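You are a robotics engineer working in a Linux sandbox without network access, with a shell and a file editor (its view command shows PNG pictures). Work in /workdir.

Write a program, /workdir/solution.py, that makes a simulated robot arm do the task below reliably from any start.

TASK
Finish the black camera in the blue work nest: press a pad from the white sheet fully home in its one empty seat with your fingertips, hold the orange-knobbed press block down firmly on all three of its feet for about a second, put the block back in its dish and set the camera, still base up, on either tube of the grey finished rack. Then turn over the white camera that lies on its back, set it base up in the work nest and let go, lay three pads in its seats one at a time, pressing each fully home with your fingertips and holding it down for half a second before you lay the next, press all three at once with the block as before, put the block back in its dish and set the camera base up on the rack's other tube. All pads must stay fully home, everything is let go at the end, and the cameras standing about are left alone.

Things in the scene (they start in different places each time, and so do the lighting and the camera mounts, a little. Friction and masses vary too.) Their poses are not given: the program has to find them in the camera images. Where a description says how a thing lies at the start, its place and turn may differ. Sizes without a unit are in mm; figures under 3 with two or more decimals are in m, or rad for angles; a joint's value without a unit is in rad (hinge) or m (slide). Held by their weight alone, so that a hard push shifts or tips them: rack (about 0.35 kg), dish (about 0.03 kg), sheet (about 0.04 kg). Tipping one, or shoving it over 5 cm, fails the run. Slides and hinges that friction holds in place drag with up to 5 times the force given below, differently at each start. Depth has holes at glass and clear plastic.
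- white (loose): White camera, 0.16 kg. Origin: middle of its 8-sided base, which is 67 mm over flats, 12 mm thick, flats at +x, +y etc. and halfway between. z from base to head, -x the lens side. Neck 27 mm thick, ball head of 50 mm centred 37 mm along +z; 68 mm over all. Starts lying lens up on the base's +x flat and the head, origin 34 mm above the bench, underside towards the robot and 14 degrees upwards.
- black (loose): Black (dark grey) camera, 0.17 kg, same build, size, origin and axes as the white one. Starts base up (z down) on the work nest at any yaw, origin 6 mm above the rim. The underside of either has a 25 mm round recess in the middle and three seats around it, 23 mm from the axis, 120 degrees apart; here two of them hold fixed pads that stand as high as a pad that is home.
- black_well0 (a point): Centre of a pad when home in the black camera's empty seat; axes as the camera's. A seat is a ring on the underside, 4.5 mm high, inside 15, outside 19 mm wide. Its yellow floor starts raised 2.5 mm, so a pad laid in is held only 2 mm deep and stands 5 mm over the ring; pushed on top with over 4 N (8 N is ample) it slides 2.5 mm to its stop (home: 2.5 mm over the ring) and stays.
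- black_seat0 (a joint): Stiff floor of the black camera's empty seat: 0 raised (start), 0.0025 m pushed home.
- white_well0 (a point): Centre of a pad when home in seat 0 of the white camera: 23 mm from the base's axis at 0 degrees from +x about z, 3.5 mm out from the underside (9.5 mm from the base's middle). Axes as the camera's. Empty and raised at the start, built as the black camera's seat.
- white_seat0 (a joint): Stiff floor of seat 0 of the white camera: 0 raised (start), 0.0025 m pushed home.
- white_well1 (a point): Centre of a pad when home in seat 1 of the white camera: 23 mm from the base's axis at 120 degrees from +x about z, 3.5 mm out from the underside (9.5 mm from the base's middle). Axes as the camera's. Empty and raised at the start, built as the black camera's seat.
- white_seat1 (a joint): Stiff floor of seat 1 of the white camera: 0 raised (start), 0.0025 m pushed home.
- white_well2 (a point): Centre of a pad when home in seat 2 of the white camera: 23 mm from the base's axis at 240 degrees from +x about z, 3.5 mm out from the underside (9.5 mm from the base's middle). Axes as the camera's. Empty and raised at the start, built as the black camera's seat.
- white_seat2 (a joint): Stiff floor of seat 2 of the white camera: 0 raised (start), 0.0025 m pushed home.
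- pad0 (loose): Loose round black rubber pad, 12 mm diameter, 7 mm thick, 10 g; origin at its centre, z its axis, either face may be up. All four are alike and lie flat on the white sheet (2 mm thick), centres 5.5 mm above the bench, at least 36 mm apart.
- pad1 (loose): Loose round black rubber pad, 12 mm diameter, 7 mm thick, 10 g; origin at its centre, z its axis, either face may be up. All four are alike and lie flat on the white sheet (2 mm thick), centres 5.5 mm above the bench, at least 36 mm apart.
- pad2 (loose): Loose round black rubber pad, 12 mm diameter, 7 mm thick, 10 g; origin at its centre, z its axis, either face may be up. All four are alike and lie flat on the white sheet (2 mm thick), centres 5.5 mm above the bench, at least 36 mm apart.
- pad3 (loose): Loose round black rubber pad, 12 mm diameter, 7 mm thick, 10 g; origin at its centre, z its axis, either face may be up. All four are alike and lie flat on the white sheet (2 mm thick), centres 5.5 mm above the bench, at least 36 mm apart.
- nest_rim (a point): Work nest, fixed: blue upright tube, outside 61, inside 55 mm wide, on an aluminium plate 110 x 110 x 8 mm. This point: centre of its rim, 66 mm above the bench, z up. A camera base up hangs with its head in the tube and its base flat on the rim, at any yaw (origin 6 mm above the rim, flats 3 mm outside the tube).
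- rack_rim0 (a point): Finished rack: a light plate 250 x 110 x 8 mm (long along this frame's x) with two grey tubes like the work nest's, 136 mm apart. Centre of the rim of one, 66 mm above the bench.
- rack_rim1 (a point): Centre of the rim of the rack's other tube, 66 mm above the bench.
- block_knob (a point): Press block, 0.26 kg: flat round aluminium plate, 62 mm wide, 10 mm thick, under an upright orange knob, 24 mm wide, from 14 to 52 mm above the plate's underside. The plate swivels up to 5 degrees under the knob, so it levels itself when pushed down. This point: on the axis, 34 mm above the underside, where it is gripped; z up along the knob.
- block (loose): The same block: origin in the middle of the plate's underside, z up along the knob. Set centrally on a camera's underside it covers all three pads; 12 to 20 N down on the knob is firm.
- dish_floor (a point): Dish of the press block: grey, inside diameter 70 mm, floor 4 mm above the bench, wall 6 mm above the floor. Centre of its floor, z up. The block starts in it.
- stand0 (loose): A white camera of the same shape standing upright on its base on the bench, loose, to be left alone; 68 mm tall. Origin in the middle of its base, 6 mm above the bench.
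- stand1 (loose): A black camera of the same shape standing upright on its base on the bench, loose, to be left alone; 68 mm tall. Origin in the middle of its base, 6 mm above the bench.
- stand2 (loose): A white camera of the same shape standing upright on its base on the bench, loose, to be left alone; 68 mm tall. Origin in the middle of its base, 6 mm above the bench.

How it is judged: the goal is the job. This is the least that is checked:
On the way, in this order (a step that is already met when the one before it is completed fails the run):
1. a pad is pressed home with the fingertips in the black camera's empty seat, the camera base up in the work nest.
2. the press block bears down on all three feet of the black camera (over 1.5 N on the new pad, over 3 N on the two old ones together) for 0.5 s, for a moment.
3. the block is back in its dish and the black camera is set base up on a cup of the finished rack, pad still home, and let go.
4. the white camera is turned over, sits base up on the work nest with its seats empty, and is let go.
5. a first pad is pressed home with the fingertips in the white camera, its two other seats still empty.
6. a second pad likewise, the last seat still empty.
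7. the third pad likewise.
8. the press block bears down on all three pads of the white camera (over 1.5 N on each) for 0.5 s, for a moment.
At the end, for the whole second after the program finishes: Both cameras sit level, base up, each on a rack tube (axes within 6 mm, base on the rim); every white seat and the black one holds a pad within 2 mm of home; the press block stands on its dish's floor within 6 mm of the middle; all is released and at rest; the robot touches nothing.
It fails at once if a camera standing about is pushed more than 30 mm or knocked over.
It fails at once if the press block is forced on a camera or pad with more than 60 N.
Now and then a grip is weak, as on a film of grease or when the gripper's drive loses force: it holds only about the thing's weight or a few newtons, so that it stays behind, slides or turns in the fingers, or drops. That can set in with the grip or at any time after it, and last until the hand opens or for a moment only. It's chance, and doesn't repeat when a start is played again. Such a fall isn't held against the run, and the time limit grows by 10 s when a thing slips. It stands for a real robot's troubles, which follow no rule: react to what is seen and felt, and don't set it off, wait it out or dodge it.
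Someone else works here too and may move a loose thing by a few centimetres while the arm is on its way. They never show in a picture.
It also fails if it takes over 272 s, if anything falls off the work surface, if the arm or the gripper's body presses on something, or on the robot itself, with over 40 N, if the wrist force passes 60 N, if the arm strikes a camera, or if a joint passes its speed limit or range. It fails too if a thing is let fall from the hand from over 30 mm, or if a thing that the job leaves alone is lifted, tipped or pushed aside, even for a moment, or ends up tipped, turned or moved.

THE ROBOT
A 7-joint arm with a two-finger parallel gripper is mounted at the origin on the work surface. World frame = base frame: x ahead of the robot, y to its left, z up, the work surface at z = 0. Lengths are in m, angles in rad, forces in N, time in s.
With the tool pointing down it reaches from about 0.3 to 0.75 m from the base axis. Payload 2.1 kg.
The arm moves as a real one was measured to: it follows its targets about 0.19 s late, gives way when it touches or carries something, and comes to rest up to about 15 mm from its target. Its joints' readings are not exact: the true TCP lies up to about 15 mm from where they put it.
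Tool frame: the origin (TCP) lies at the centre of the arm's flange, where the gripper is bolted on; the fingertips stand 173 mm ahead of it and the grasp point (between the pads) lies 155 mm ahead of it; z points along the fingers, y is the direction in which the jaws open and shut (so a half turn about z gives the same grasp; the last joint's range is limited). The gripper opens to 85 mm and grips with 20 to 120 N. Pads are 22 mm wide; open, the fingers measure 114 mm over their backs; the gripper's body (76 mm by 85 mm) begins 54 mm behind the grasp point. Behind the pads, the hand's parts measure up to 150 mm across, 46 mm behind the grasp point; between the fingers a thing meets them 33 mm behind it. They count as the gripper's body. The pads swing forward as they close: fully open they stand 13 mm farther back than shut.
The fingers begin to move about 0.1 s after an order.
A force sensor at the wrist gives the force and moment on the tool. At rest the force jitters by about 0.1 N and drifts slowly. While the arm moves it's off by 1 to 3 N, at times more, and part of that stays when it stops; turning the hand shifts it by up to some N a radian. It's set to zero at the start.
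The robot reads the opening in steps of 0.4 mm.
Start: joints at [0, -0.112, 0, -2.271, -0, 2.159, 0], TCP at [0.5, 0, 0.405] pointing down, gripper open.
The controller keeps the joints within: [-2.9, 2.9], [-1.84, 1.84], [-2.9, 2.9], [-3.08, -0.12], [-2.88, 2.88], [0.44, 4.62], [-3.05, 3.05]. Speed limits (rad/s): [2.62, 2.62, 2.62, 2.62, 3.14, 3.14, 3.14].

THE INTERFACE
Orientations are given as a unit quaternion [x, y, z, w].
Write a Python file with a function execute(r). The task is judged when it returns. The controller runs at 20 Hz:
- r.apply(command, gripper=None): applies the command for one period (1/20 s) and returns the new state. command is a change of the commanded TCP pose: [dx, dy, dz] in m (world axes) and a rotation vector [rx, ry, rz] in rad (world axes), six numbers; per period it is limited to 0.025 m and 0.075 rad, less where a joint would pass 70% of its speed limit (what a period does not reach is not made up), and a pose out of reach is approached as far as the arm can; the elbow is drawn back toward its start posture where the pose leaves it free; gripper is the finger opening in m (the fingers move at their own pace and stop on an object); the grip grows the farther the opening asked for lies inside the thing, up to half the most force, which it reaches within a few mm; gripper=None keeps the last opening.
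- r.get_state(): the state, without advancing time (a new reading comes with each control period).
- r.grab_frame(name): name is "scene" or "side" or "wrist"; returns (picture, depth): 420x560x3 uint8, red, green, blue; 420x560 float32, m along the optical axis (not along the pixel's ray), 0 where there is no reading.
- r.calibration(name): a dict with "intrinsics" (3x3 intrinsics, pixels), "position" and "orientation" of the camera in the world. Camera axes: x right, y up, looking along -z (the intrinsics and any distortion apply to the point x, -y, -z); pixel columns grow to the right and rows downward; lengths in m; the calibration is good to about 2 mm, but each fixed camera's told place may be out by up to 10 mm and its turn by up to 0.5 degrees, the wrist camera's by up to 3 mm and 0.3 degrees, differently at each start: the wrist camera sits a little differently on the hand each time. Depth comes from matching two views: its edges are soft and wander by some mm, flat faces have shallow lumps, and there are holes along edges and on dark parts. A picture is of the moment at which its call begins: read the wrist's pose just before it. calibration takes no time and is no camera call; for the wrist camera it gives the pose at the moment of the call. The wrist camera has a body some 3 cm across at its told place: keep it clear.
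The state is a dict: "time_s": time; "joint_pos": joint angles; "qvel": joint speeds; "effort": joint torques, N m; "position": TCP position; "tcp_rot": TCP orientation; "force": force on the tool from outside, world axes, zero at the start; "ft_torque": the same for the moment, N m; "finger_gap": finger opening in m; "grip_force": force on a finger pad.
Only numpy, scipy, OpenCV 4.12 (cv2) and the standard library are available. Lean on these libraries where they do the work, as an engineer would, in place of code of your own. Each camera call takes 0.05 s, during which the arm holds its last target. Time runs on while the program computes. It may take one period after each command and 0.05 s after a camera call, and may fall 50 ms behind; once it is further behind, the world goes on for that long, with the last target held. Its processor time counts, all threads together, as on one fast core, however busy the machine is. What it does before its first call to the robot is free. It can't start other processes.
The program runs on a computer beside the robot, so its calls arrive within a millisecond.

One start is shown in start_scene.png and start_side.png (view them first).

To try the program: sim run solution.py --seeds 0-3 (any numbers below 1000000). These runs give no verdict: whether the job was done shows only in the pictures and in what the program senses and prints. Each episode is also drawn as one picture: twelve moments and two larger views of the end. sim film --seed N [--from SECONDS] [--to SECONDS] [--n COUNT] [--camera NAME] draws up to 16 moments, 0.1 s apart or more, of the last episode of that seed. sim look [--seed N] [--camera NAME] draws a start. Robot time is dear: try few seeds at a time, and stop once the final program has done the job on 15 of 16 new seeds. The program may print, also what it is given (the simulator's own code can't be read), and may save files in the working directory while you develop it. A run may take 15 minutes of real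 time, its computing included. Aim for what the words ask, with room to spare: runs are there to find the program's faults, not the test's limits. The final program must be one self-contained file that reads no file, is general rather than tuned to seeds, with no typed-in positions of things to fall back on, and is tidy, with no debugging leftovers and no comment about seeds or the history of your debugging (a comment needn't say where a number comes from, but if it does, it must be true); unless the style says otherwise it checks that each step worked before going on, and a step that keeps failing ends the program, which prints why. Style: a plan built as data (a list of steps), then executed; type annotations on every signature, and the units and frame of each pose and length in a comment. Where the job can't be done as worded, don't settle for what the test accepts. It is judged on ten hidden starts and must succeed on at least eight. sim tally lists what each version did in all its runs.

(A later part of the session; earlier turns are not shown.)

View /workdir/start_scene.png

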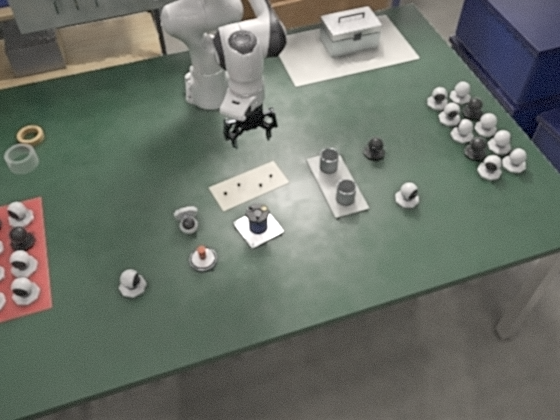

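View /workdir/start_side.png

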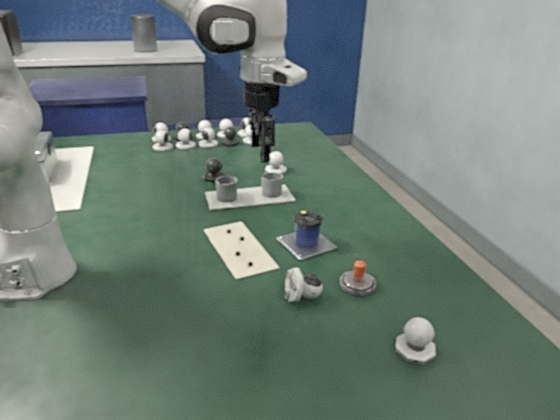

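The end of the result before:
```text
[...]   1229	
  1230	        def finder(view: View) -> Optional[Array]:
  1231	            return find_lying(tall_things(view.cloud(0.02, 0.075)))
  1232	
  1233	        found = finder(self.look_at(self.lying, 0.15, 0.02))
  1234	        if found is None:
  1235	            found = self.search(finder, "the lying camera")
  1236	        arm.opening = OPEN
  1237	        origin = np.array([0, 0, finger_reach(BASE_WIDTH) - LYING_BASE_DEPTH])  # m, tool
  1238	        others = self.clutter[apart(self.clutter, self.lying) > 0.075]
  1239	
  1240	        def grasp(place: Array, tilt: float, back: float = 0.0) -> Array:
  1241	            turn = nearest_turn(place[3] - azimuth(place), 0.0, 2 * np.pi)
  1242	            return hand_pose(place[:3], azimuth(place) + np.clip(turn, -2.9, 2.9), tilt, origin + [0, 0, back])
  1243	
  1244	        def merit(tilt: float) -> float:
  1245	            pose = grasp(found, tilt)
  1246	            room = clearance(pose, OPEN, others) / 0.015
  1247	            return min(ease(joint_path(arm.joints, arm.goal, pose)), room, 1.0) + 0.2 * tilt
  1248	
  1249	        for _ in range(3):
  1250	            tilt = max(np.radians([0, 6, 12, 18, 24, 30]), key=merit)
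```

```bash
cd /workdir && cat -n solution.py | sed -n 286,382p
```

```bash
cd /workdir && cat -n solution.py | sed -n 873,994p;  cat -n solution.py | sed -n '1248,$p'
```

```bash
cd /workdir && cat inj.py dev.py st.py ends.py ed.py; ls; sim tally | tail -30
```

```text
   286	        world = self.points[sample][bench]
   287	        plane, flat = np.c_[world[:, :2], np.ones(len(world))], np.ones(len(world), bool)
   288	        for _ in range(3):
   289	            misfit = world[:, 2] - plane @ np.linalg.lstsq(plane[flat], world[flat, 2], rcond=None)[0]
   290	            flat = np.abs(misfit) < 4 * np.median(np.abs(misfit))
   291	        rows, columns = np.nonzero(bench)
   292	        cells = (rows // 21 * 10 + columns // 23)[flat]
   293	        seen = (self.rays[sample] * self.depth[sample][..., None])[bench][flat]  # m, camera frame
   294	        means = np.array([seen[cells == cell].mean(0) for cell in np.flatnonzero(np.bincount(cells) > 120)])
   295	        if len(means):
   296	            self.calibration.update(
   297	                lambda x: to_parent(self.calibration.camera(self.joints, x), means * (1 + x[13]))[:, 2], 0.0007)
   298	            self.register()
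   299	
   300	    def on_plane(self, rays: Array, z: float, camera: Optional[Array] = None) -> Array:
   301	        """World points (m) at which rays (camera frame) meet the height z."""
   302	        camera = self.camera if camera is None else camera
   303	        directions = rays @ camera[:3, :3].T
   304	        return camera[:3, 3] + directions * (z - camera[2, 3]) / directions[..., 2:]
   305	
   306	    def pixels(self, points: Array) -> Array:
   307	        """Column and row at which world points (m) appear."""
   308	        image = to_local(self.camera, points) @ self.calibration.intrinsics.T
   309	        return image[..., :2] / image[..., 2:]
   310	
   311	    def brightness(self, points: Array) -> Array:
   312	        """The picture's green level at a grid of world points (m)."""
   313	        return cv2.remap(self.rgb[..., 1], np.float32(self.pixels(points)), None, cv2.INTER_LINEAR,
   314	                         borderMode=cv2.BORDER_REPLICATE)
   315	
   316	    def anchor(self, point: Array) -> Callable[[], Array]:
   317	        """A function giving the world place (m) of a point seen here, by the calibration at the time."""
   318	        seen, calibration, joints = to_local(self.camera, point), self.calibration, self.joints
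   319	        return lambda: at_height(to_parent(calibration.camera(joints, calibration.state), seen), point[2])
   320	
   321	    def cloud(self, low: float, high: float) -> Array:
   322	        """World points (m) between two heights."""
   323	        return self.points[(self.height > low) & (self.height < high)]
   324	
   325	
   326	# ---------------------------------------------------------------- finding things
   327	
   328	def patches(mask: Array, least: int, margin: int = 0) -> list[tuple[tuple[slice, ...], Array]]:
   329	    """A mask's connected parts of `least` pixels or more, each as (window, mask in the window)."""
   330	    _, labels, stats, _ = cv2.connectedComponentsWithStats(mask.astype(np.uint8))
   331	    found = []
   332	    for label in np.flatnonzero(stats[1:, 4] >= least) + 1:
   333	        x, y, width, height, _ = stats[label]
   334	        window = np.s_[max(y - margin, 0):y + height + margin, max(x - margin, 0):x + width + margin]
   335	        found.append((window, labels[window] == label))
   336	    return found
   337	
   338	
   339	def outline(points: Array) -> tuple[Array, float, Array]:
   340	    """Centre (m), area (m2) and corners (m) of the convex outline of world points seen from above."""
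   341	    corners = cv2.convexHull(np.float32(points[:, :2] * 1000))[:, 0]
   342	    moments = cv2.moments(corners)
   343	    centre = np.array([moments["m10"], moments["m01"]]) / max(moments["m00"], 1e-6)
   344	    return centre / 1000, moments["m00"] / 1e6, corners / 1000
   345	
   346	
   347	def find_raised_floors(view: View) -> list[tuple[Array, Array]]:
   348	    """Raised yellow seat floors of a camera in a tube, each as (centre in m, world; its ray in the camera frame)."""
   349	    red, green, blue = np.moveaxis(view.rgb, -1, 0)
   350	    yellowness = np.minimum(red, green) - blue
   351	    yellow = (yellowness > 18) & (red < 1.22 * green) & ((view.height > RIM_Z) | ~view.valid)
   352	    seats = []
   353	    for window, mask in patches(yellow, 30):
   354	        if abs(np.median(view.height[window][mask]) - SEAT_FLOOR_Z) > 0.008:
   355	            continue
   356	        mask &= yellowness[window] > 0.5 * np.percentile(yellowness[window][mask], 80)
   357	        # The ring hides the floor's near edge, so its outline seems to lie a little higher.
   358	        centre, area, _ = outline(view.on_plane(view.rays[window][mask], SEAT_FLOOR_Z + 0.0005))
   359	        solid = mask.sum() > 0.75 * cv2.contourArea(cv2.convexHull(np.int32(np.argwhere(mask))))
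   360	        if solid and 112e-6 < area < 200e-6:
   361	            seats.append((np.r_[centre, SEAT_FLOOR_Z], view.rays[window][mask].mean(0)))
   362	    return seats
   363	
   364	
   365	class Pad(NamedTuple):
   366	    """A pad as seen."""
   367	    foot: Array  # middle of its footprint on whatever it rests on (m, world)
   368	    height: float  # of its top above that (m)
   369	
   370	
   371	def match_pad(view: View, middle: Array) -> Optional[Array]:
   372	    """A flat pad's middle (m, world), refined by laying its outline on the picture's edges."""
   373	    cell, band = 0.00015, 0.0007  # m
   374	    offsets = np.moveaxis(np.mgrid[-80:81, -80:81], 0, -1) * cell
   375	    shade = np.log(view.brightness(middle + np.dstack([offsets, np.zeros(offsets.shape[:2])])) + 40)
   376	    sight = middle - view.camera[:3, 3]
   377	    smear = sight[:2] / sight[2] * (PAD_THICK / 2 - PAD_BEVEL)  # of its two faces, seen aslant
   378	    along = np.clip(offsets @ smear / (smear @ smear + 1e-12), -1, 1)
   379	    outside = np.linalg.norm(offsets - along[..., None] * smear, axis=-1) - 0.97 * PAD_WIDTH / 2
   380	    outer, inner = (outside > 0) & (outside < band), (outside <= 0) & (outside > -band)
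   381	    score = cv2.filter2D(shade, -1, np.float32(outer / outer.sum() - inner / inner.sum()))
   382	    score[np.linalg.norm(offsets, axis=-1) > 0.0035] = -np.inf
```

```text
   873	    def search(self, finder: Callable[[View], Optional[Any]], what: str) -> Any:
   874	        """Sweep the bench until the finder has a result."""
   875	        for stations in SURVEY_SWEEPS:
   876	            for station in stations:
   877	                finding = finder(self.sweep([station])[0])
   878	                if finding is not None:
   879	                    return finding
   880	        return need(None, f"{what} anywhere on the bench")
   881	
   882	    def sight_landmark(self, view: View) -> None:
   883	        """Refine the calibration from the black camera's empty seat, which has not moved yet."""
   884	        calibration, seats = self.arm.calibration, find_raised_floors(view)
   885	        if len(seats) == 1:
   886	            calibration.update(lambda x: view.on_plane(seats[0][1], SEAT_FLOOR_Z + 0.0005,
   887	                                                       calibration.camera(view.joints, x))[:2] - x[14:], 0.0006)
   888	            view.register()
   889	
   890	    def survey(self) -> None:
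   891	        """Find everything the job needs."""
   892	        views: list[View] = []
   893	        for stations in SURVEY_SWEEPS:
   894	            fresh = [self.arm.look()] + self.sweep(stations)
   895	            for view in fresh:
   896	                self.sight_landmark(view)
   897	            views += fresh
   898	            missing = self.map_bench(views)
   899	            if not missing:
   900	                return
   901	        raise StepFailed("could not see " + ", ".join(missing))
   902	
   903	    def map_bench(self, views: Sequence[View]) -> list[str]:
   904	        """Note where things are in the survey's pictures; returns the names of any not found."""
   905	        for view in views:
   906	            view.register()
   907	        cloud = np.vstack([view.cloud(0.02, 0.1) for view in views])
   908	        things = tall_things(cloud)
   909	        middles = [outline(thing)[0] for thing in things]
   910	        undersides = cloud[np.abs(cloud[:, 2] - UNDERSIDE_Z) < 0.004]
   911	        nests = [np.median(undersides[apart(undersides, seat) < BASE_WIDTH], axis=0)
   912	                 for view in views for seat, _ in find_raised_floors(view)]
   913	        knobs = [knob for view in views if (knob := find_knob(view)) is not None]
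   914	        tubes = [tube for middle in middles if (tube := find_tube(cloud, middle, 0.03)) is not None]
   915	        racks = [[a, b] for a in tubes for b in tubes if abs(apart(a, b) - TUBE_SPACING) < 0.008]
   916	        lying = find_lying(things)
   917	        pads: list[Array] = []
   918	        for pad in (pad for view in views for pad in find_pads(view)):
   919	            if pad.foot[2] == SHEET_Z and all(apart(pad.foot, other) > 0.015 for other in pads):
   920	                pads.append(pad.foot)
   921	        findings = {"the nest": nests, "the block": knobs, "the rack": racks, "four pads": len(pads) >= 4,
   922	                    "the lying camera": lying is not None}
   923	        missing = [name for name, found in findings.items() if not found]
   924	        if not missing:
   925	            self.nest = at_height(np.median(nests, axis=0), RIM_Z)
   926	            self.knob = np.median(knobs, axis=0)
   927	            self.dish = at_height(self.knob, DISH_FLOOR_Z)
   928	            self.free_tubes = sorted(racks[0], key=lambda tube: -np.linalg.norm(tube))
   929	            self.pads = sorted(pads, key=lambda pad: apart(pad, self.nest))
   930	            self.lying = lying[:3]
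   931	            tall = np.vstack(things)
   932	            racked = np.vstack([tall[apart(tall, tube) < 0.04] for tube in racks[0]]) + 0.02 * UP
   933	            self.clutter = np.unique(np.round(np.vstack([tall, racked])[::4] / 0.006), axis=0) * 0.006
   934	        return missing
   935	
   936	    # Pads.
   937	
   938	    def hover_over_pad(self) -> Pad:
   939	        """Find the next loose pad and stop just above it."""
   940	        arm, known = self.arm, self.pads[0]
   941	        loose: list[Pad] = []
   942	
   943	        def nearest(view: View) -> Optional[Pad]:
   944	            loose[:] = [pad for pad in find_pads(view) if pad.foot[2] < 0.02]
   945	            return min(loose, key=lambda pad: apart(pad.foot, known), default=None)
   946	
   947	        if apart(arm.tip, known) > 0.01 or arm.tip[2] > 0.012:
   948	            known = (nearest(self.look_at(known, CLEAR_Z, 0.0)) or self.search(nearest, "a loose pad")).foot
   949	        else:
   950	            arm.move(at_height(arm.goal, 0.02), 0.005)
   951	        arm.opening = PAD_OPENING
   952	        for _ in range(3):
   953	            yaw = self.free_yaw(known, PAD_OPENING, 0.0)
   954	            for other in loose:
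   955	                if 0.005 < apart(other.foot, known) < 0.03:  # keep the fingers off a close neighbour
   956	                    yaw = nearest_turn(azimuth(other.foot - known), azimuth(known), np.pi)
   957	            if clearance(hand_pose(known + PAD_PROTRUSION * UP, yaw), PAD_OPENING, self.clutter) == 0:
   958	                raise StepFailed("the pad lies where the hand does not fit")
   959	            pose = hand_pose(known + 0.03 * UP, yaw, 0.0, TIP - [0.01, 0, 0])
   960	            (arm.move if apart(arm.goal, pose) < 0.02 and abs(arm.goal[3] - pose[3]) < 0.1 else arm.travel)(pose)
   961	            pad = need(nearest(arm.look()), "the pad from close by")
   962	            if apart(pad.foot, known) < 0.008:
   963	                break
   964	            known = pad.foot
   965	        else:
   966	            raise StepFailed("the pad does not stay put")
   967	        self.pads.sort(key=lambda other: apart(other, pad.foot))
   968	        self.pads[0] = pad.foot
   969	        return pad
   970	
   971	    def gauge_fingertips(self) -> None:
   972	        """Learn exactly where the fingertips are by resting them on a pad and looking at them."""
   973	        arm, calibration = self.arm, self.arm.calibration
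   974	        self.sight_landmark(self.look_at(self.nest, 0.15, 0.02))
   975	        self.nest = at_height(need(self.inspect_nest(), "the black camera in the nest")[0], RIM_Z)
   976	        top = self.hover_over_pad().foot + PAD_THICK * UP
   977	        arm.opening = 0.0
   978	        arm.move(hand_pose(top + 0.006 * UP, arm.goal[3], 0.0, TIP + [0.004, 0, 0]), 0.001)
   979	        arm.tare()
   980	        height = arm.press(4.0, 0.15, top[2] - 0.009)
   981	        if height is None or abs(height - top[2]) > 0.0055:
   982	            raise StepFailed("the fingertips missed the pad")
   983	        view, edge = arm.look(), TIP - [FINGER_WIDTH / 2, 0, 0]
   984	        ray = need(find_fingertips(view, edge), "the fingertips")
   985	
   986	        def residual(x: Array) -> Array:
   987	            tool = calibration.tool(view.joints, x)
   988	            seen = to_local(calibration.camera(view.joints, x), to_parent(tool, edge))
   989	            return np.r_[seen[:2] - ray[:2] * seen[2], to_parent(tool, TIP)[2] - top[2]]
   990	
   991	        calibration.update(residual, 0.0001)
   992	        arm.stay()
   993	
   994	    def topple_pad(self, foot: Array) -> None:
  1248	
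  1249	        for _ in range(3):
  1250	            tilt = max(np.radians([0, 6, 12, 18, 24, 30]), key=merit)
  1251	            arm.travel(grasp(found, tilt, 0.075))
  1252	            before, found = found, need(finder(arm.look()), "the lying camera from close by")
  1253	            self.lying = found[:3]
  1254	            if apart(found, before) < 0.01:
  1255	                break
  1256	        arm.move(grasp(found, tilt, 0.04), 0.003)
  1257	        if not arm.move(grasp(found, tilt), 0.0015, 0.08):
  1258	            raise StepFailed("the fingers did not get down around the base")
  1259	        arm.grip(BASE_WIDTH, CAMERA_WEIGHT)
  1260	        self.clutter = others
  1261	
  1262	    def turn_over(self) -> float:
  1263	        """Bring the gripped camera base up over the nest; returns the heading (rad) chosen for the hand."""
  1264	        arm = self.arm
  1265	        arm.move(at_height(arm.goal, CLEAR_Z + 0.06), 0.005, 0.2)
  1266	        origin, tilt = need(find_held_camera(arm.look()), "the camera in the hand")
  1267	        others = self.clutter[apart(self.clutter, self.nest) > 0.05]
  1268	        above = at_height(self.nest, CLEAR_Z + HEAD_OFFSET + HEAD_RADIUS)
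  1269	
  1270	        def merit(yaw: float) -> float:
  1271	            room = clearance(hand_pose(self.nest, yaw, tilt, origin), OPEN, others) / 0.015
  1272	            pose = hand_pose(above, yaw, tilt, origin)
  1273	            there = joint_path(arm.joints, arm.goal, pose)
  1274	            way = min(ease(there), ease(joint_path(there[-1], pose, backed_off(pose), 2)) - 0.4)
  1275	            return min(way, room, 1.0) - 0.05 * abs(yaw - arm.goal[3])
  1276	
  1277	        yaw = max(azimuth(self.nest) + np.radians([-130, -110, -90, -70, 70, 90, 110, 130]), key=merit)
  1278	        arm.move(hand_pose(above, yaw, tilt, origin), 0.004)
  1279	        return yaw
  1280	
  1281	    def turn_into_nest(self) -> None:
  1282	        """Turn the lying camera base up and leave it in the nest."""
  1283	        arm = self.arm
  1284	        try:
  1285	            if not arm.held_weight:
  1286	                view = self.look_at(self.nest, 0.15, 0.02)
  1287	                if find_upturned(view, self.nest) is None:
  1288	                    self.nest = need(find_tube(view.cloud(0.02, 0.09), self.nest, 0.015), "the empty nest")
  1289	                    self.sighted_tube = view.anchor(self.nest)
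  1290	                    self.pick_lying()
  1291	            if arm.held_weight:
  1292	                self.hang_camera(self.turn_over())
  1293	        except Slipped:
  1294	            self.lying = arm.tip
  1295	            raise
  1296	        need(self.inspect_nest(), "the camera level in the nest")
  1297	
  1298	
  1299	# ---------------------------------------------------------------- the plan
  1300	
  1301	class Step(NamedTuple):
  1302	    """One part of the job; its action checks its own result and raises StepFailed if that is wrong."""
  1303	    name: str
  1304	    action: Callable[[Job], None]
  1305	
  1306	
  1307	FINISH_CAMERA = [
  1308	    Step("press the feet with the block", Job.press_with_block),
  1309	    Step("put the block back in its dish", Job.return_block),
  1310	    Step("set the camera on the rack", Job.rack_camera),
  1311	]
  1312	LYING_CAMERA = [
  1313	    Step("turn the lying camera into the nest", Job.turn_into_nest),
  1314	    Step("fit the first pad", partial(Job.fit_pad, left_empty=2)),
  1315	    Step("fit the second pad", partial(Job.fit_pad, left_empty=1)),
  1316	    Step("fit the third pad", partial(Job.fit_pad, left_empty=0)),
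  1317	    *FINISH_CAMERA,
  1318	]
  1319	PLAN = [
  1320	    Step("survey the bench", Job.survey),
  1321	    Step("gauge the fingertips", Job.gauge_fingertips),
  1322	    Step("fit the black camera's pad", partial(Job.fit_pad, left_empty=0)),
  1323	    *FINISH_CAMERA,
  1324	    *LYING_CAMERA,
  1325	]
  1326	
  1327	
  1328	def execute(r: Any) -> None:
  1329	    """Carry out the plan; a step that keeps failing ends the program."""
  1330	    cv2.setNumThreads(1)
  1331	    job, steps, failures = Job(r), list(PLAN), 0
  1332	    while steps:
  1333	        step = steps[0]
  1334	        try:
  1335	            step.action(job)
  1336	        except StepFailed as failure:
  1337	            failures += 1
  1338	            print(f"{job.arm.state['time_s']:5.1f} s  failed to {step.name}: {failure}")
  1339	            if failures == TRIES:
  1340	                print(f"Stopping: could not {step.name} in {TRIES} tries.")
  1341	                return
  1342	            if isinstance(failure, CameraFell):
  1343	                steps[:1] = LYING_CAMERA
  1344	        else:
  1345	            print(f"{job.arm.state['time_s']:5.1f} s  done: {step.name}")
  1346	            steps, failures = steps[1:], 0
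  1347	    print("Job finished.")
```

```text
import pickle, os, sys, shutil
exec(compile(open('solution.py').read(),'solution.py','exec'))
_execute=execute
np.set_printoptions(precision=1,suppress=True,linewidth=200)
class Rec:
    def __init__(s,r):
        s.r=r;s.D='d/r_%d'%(r.calibration('scene')['position'][2]*1e6);shutil.rmtree(s.D,ignore_errors=True);os.makedirs(s.D);s.log=[];s.txt=open(s.D+'/trace.txt','w');print(s.D)
    def get_state(s): return s.r.get_state()
    def calibration(s,n): return s.r.calibration(n)
    def grab_frame(s,n): return s.r.grab_frame(n)
    def apply(s,c,g=None):
        a=ARM[0]
        if not hasattr(s,'n'): s.n={};s.w=0;s.k=0;s.op=0;s.plan=INJ[s.D[4:]]
        if a.held_weight and not s.w: s.n[a.held_weight]=s.n.get(a.held_weight,0)+1;s.k=0
        s.w=a.held_weight;s.k+=1
        if s.w and s.plan.get((s.w,s.n[s.w]))==s.k: s.op=6;s.g=g+.016;print('INJECT',a.state['time_s'],s.w,a.tip*1e3)
        if s.op: s.op-=1;g=s.g
        st=s.r.apply(c,g);a=ARM[0];s.log.append((st,a.goal.copy(),a.calibration.state.copy(),a.push,a.trim.copy(),g,a.held_weight));return st
ARM=[None]
INJ={'1370464':{(.1,1):26,(1.6,1):16},'1412670':{(.1,2):28,(2.55,1):14},'1399102':{(.1,3):20,(1.6,3):130},'1396038':{(.1,2):30,(2.55,2):185}}
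def fmt(x):
    if isinstance(x,(np.ndarray,float)): return str(np.array(x)*1e3) if np.size(x)<8 else '..'
    if isinstance(x,(list,tuple)): return '('+' '.join(fmt(y) for y in x)+')'
    return str(x) if isinstance(x,(bool,np.bool_,type(None),int)) else ''
def tr(*a):
    r=ARM[0].r;print('%.2f'%ARM[0].state['time_s'],*a,file=r.txt,flush=True)
def wrap(f,extra=lambda:''):
    def g(*a,**k):
        t=ARM[0].state['time_s'];o=f(*a,**k);tr(f.__name__,fmt(a),'->',fmt(o),'dt %.2f'%(ARM[0].state['time_s']-t),extra());return o
    return g
for n in 'find_raised_floors find_seats find_pad_axis find_pads find_knob find_upturned find_tube find_dish find_lying find_held_camera find_held_block find_fingertips'.split(): globals()[n]=wrap(globals()[n])
ex=lambda:'tip %s err %s gap %.1f gf %.0f F %s'%(fmt(ARM[0].tip),fmt(ARM[0].tip-ARM[0].goal[:3]),ARM[0].state['finger_gap']*1e3,ARM[0].state['grip_force'],ARM[0].state['force'])+' yt %s'%np.degrees(ARM[0].goal[3:])
for n in 'settle creep press set_fingers'.split(): setattr(Arm,n,wrap(getattr(Arm,n),ex))
_i=Arm.__init__
def i(s,r): _i(s,r);ARM[0]=s
Arm.__init__=i
_l=Arm.look
def l(s):
    v=_l(s);c=s.calibration;pickle.dump((v.rgb.astype('uint8'),v.depth,v.joints,c.state,c.mount,c.intrinsics),open(s.r.D+'/%06.2f.pkl'%s.state['time_s'],'wb'));tr('look',c.state[:14]*1e3);return v
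Arm.look=l
_p=print
def print(*a,**k):
    if 'file' not in k and ARM[0]: tr('##',*a)
    if 'done:' not in str(a[0]): _p(*a,**k)
def execute(r):
    r=Rec(r)
    try: _execute(r)
    finally: pickle.dump(r.log,open(r.D+'/log.p','wb'))
import pickle, os, sys, shutil
exec(compile(open('solution.py').read(),'solution.py','exec'))
_execute=execute
np.set_printoptions(precision=1,suppress=True,linewidth=200)
class Rec:
    def __init__(s,r):
        s.r=r;s.D='d/r_%d'%(r.calibration('scene')['position'][2]*1e6);shutil.rmtree(s.D,ignore_errors=True);os.makedirs(s.D);s.log=[];s.txt=open(s.D+'/trace.txt','w');print(s.D)
    def get_state(s): return s.r.get_state()
    def calibration(s,n): return s.r.calibration(n)
    def grab_frame(s,n): return s.r.grab_frame(n)
    def apply(s,c,g=None):
        st=s.r.apply(c,g);a=ARM[0];s.log.append((st,a.goal.copy(),a.calibration.state.copy(),a.push,a.trim.copy(),g,a.held_weight));return st
ARM=[None]
def fmt(x):
    if isinstance(x,(np.ndarray,float)): return str(np.array(x)*1e3) if np.size(x)<8 else '..'
    if isinstance(x,(list,tuple)): return '('+' '.join(fmt(y) for y in x)+')'
    return str(x) if isinstance(x,(bool,np.bool_,type(None),int)) else ''
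def tr(*a):
    r=ARM[0].r;print('%.2f'%ARM[0].state['time_s'],*a,file=r.txt,flush=True)
def wrap(f,extra=lambda:''):
    def g(*a,**k):
        t=ARM[0].state['time_s'];o=f(*a,**k);tr(f.__name__,fmt(a),'->',fmt(o),'dt %.2f'%(ARM[0].state['time_s']-t),extra());return o
    return g
for n in 'find_raised_floors find_seats find_pad_axis find_pads find_knob find_upturned find_tube find_dish find_lying find_held_camera find_held_block find_fingertips'.split(): globals()[n]=wrap(globals()[n])
ex=lambda:'tip %s err %s gap %.1f gf %.0f F %s'%(fmt(ARM[0].tip),fmt(ARM[0].tip-ARM[0].goal[:3]),ARM[0].state['finger_gap']*1e3,ARM[0].state['grip_force'],ARM[0].state['force'])+' yt %s'%np.degrees(ARM[0].goal[3:])
for n in 'settle creep press set_fingers'.split(): setattr(Arm,n,wrap(getattr(Arm,n),ex))
_i=Arm.__init__
def i(s,r): _i(s,r);ARM[0]=s
Arm.__init__=i
_l=Arm.look
def l(s):
    v=_l(s);c=s.calibration;pickle.dump((v.rgb.astype('uint8'),v.depth,v.joints,c.state,c.mount,c.intrinsics),open(s.r.D+'/%06.2f.pkl'%s.state['time_s'],'wb'));tr('look',c.state[:14]*1e3);return v
Arm.look=l
_p=print
def print(*a,**k):
    if 'file' not in k and ARM[0]: tr('##',*a)
    if 'done:' not in str(a[0]): _p(*a,**k)
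def execute(r):
    r=Rec(r)
    try: _execute(r)
    finally: pickle.dump(r.log,open(r.D+'/log.p','wb'))
import glob,pickle
from solution import *
np.set_printoptions(precision=1,suppress=True,linewidth=220)
for f in sorted(glob.glob('d/r_*/log.p')):
    L=pickle.load(open(f,'rb'));E=[];lt=-9
    for st,goal,c,push,trim,g,hw in L:
        if hw==.1 and .08<goal[2]<.088:
            tip=to_parent(flange(st['joint_pos']+c[:7]),TIP)
            if .082<tip[2]<.0862 and apart(tip,goal)<.01:
                if st['time_s']-lt>3:E.append(0)
                lt=st['time_s'];E[-1]=max(E[-1],apart(tip,goal)*1e3)
    F=[(np.linalg.norm(l[0]['force']),l[0]['time_s']) for l in L if l[3]==0]
    H=[float(l.split('->')[1].split()[0].replace('None','0')) for l in open(f.replace('log.p','trace.txt')) if 'press ( 26000' in l or 'press ( 364' in l]
    print(f[4:11],'lay err',np.array(E),'maxF %.0f@%.1f'%max(F),'home',np.array(H),'T %.0f'%L[-1][0]['time_s'])
import sys,glob,cv2,numpy as np
T=[]
for f in sorted(glob.glob('pics/film_%s_*.png'%sys.argv[1]),key=lambda f:int(f.split('_')[-1][:-4])):
    im=cv2.resize(cv2.imread(f)[675:],(840,315),interpolation=3);cv2.putText(im,f[5:],(150,20),0,.6,(0,0,255),2);T.append(im)
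if len(T)%2:T.append(T[0]*0)
cv2.imwrite('d/e.png',np.vstack([np.hstack(T[i:i+2]) for i in range(0,len(T),2)]))
def ed(*pairs):
    s=open('solution.py').read()
    for a,b in zip(pairs[::2],pairs[1::2]):
        assert s.count(a)==1,(s.count(a),a)
        s=s.replace(a,b)
    open('solution.py','w').write(s)
def between(a,b):
    s=open('solution.py').read();i=s.index(a);return s[i:s.index(b,i)]
armsim.py
crop.py
d
dev.py
ed.py
ends.py
inj.py
kin.py
lg.py
mont.py
off.py
old
ov.py
p0.py
p1.py
p2.py
padv.py
pics
slips.py
solution.py
st.py
start_scene.png
start_side.png
t0.py
t1.py
tune.py
v0.py
v1.py
v2.py
v3.py
v4.py
v5.py
version 1, p0.py: 2 runs, on seeds 0-1; peak wrist force 0 N, highest fall 0 mm, largest shift of a thing to be left alone 0 mm
version 2, p1.py: 1 runs, on seeds 1; peak wrist force 1 N, highest fall 0 mm, largest shift of a thing to be left alone 0 mm
version 3, p1.py: 1 runs, on seeds 1; peak wrist force 1 N, highest fall 0 mm, largest shift of a thing to be left alone 0 mm
version 4, p2.py: 3 runs, on seeds 0-2; peak wrist force 4 N, highest fall 0 mm, largest shift of a thing to be left alone 0 mm
version 5, dev.py: 2 runs, on seeds 1; peak wrist force 10 N, highest fall 0 mm, largest shift of a thing to be left alone 7 mm
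version 6, dev.py: 1 runs, on seeds 1; peak wrist force 21 N, highest fall 0 mm, largest shift of a thing to be left alone 4 mm
version 7, dev.py: 4 runs, on seeds 0-3; peak wrist force 28 N, highest fall 0 mm, largest shift of a thing to be left alone 2 mm
version 8, dev.py: 12 runs, on seeds 0,2-12; peak wrist force 29 N, highest fall 1 mm, largest shift of a thing to be left alone 2 mm
version 9, inj.py: 4 runs, on seeds 0-1,3-4; peak wrist force 40 N, highest fall 78 mm, largest shift of a thing to be left alone 1 mm
version 10, inj.py: 8 runs, on seeds 0-1,3-4; peak wrist force 28 N, highest fall 80 mm, largest shift of a thing to be left alone 11 mm
The program as it stands hasn't run.
```

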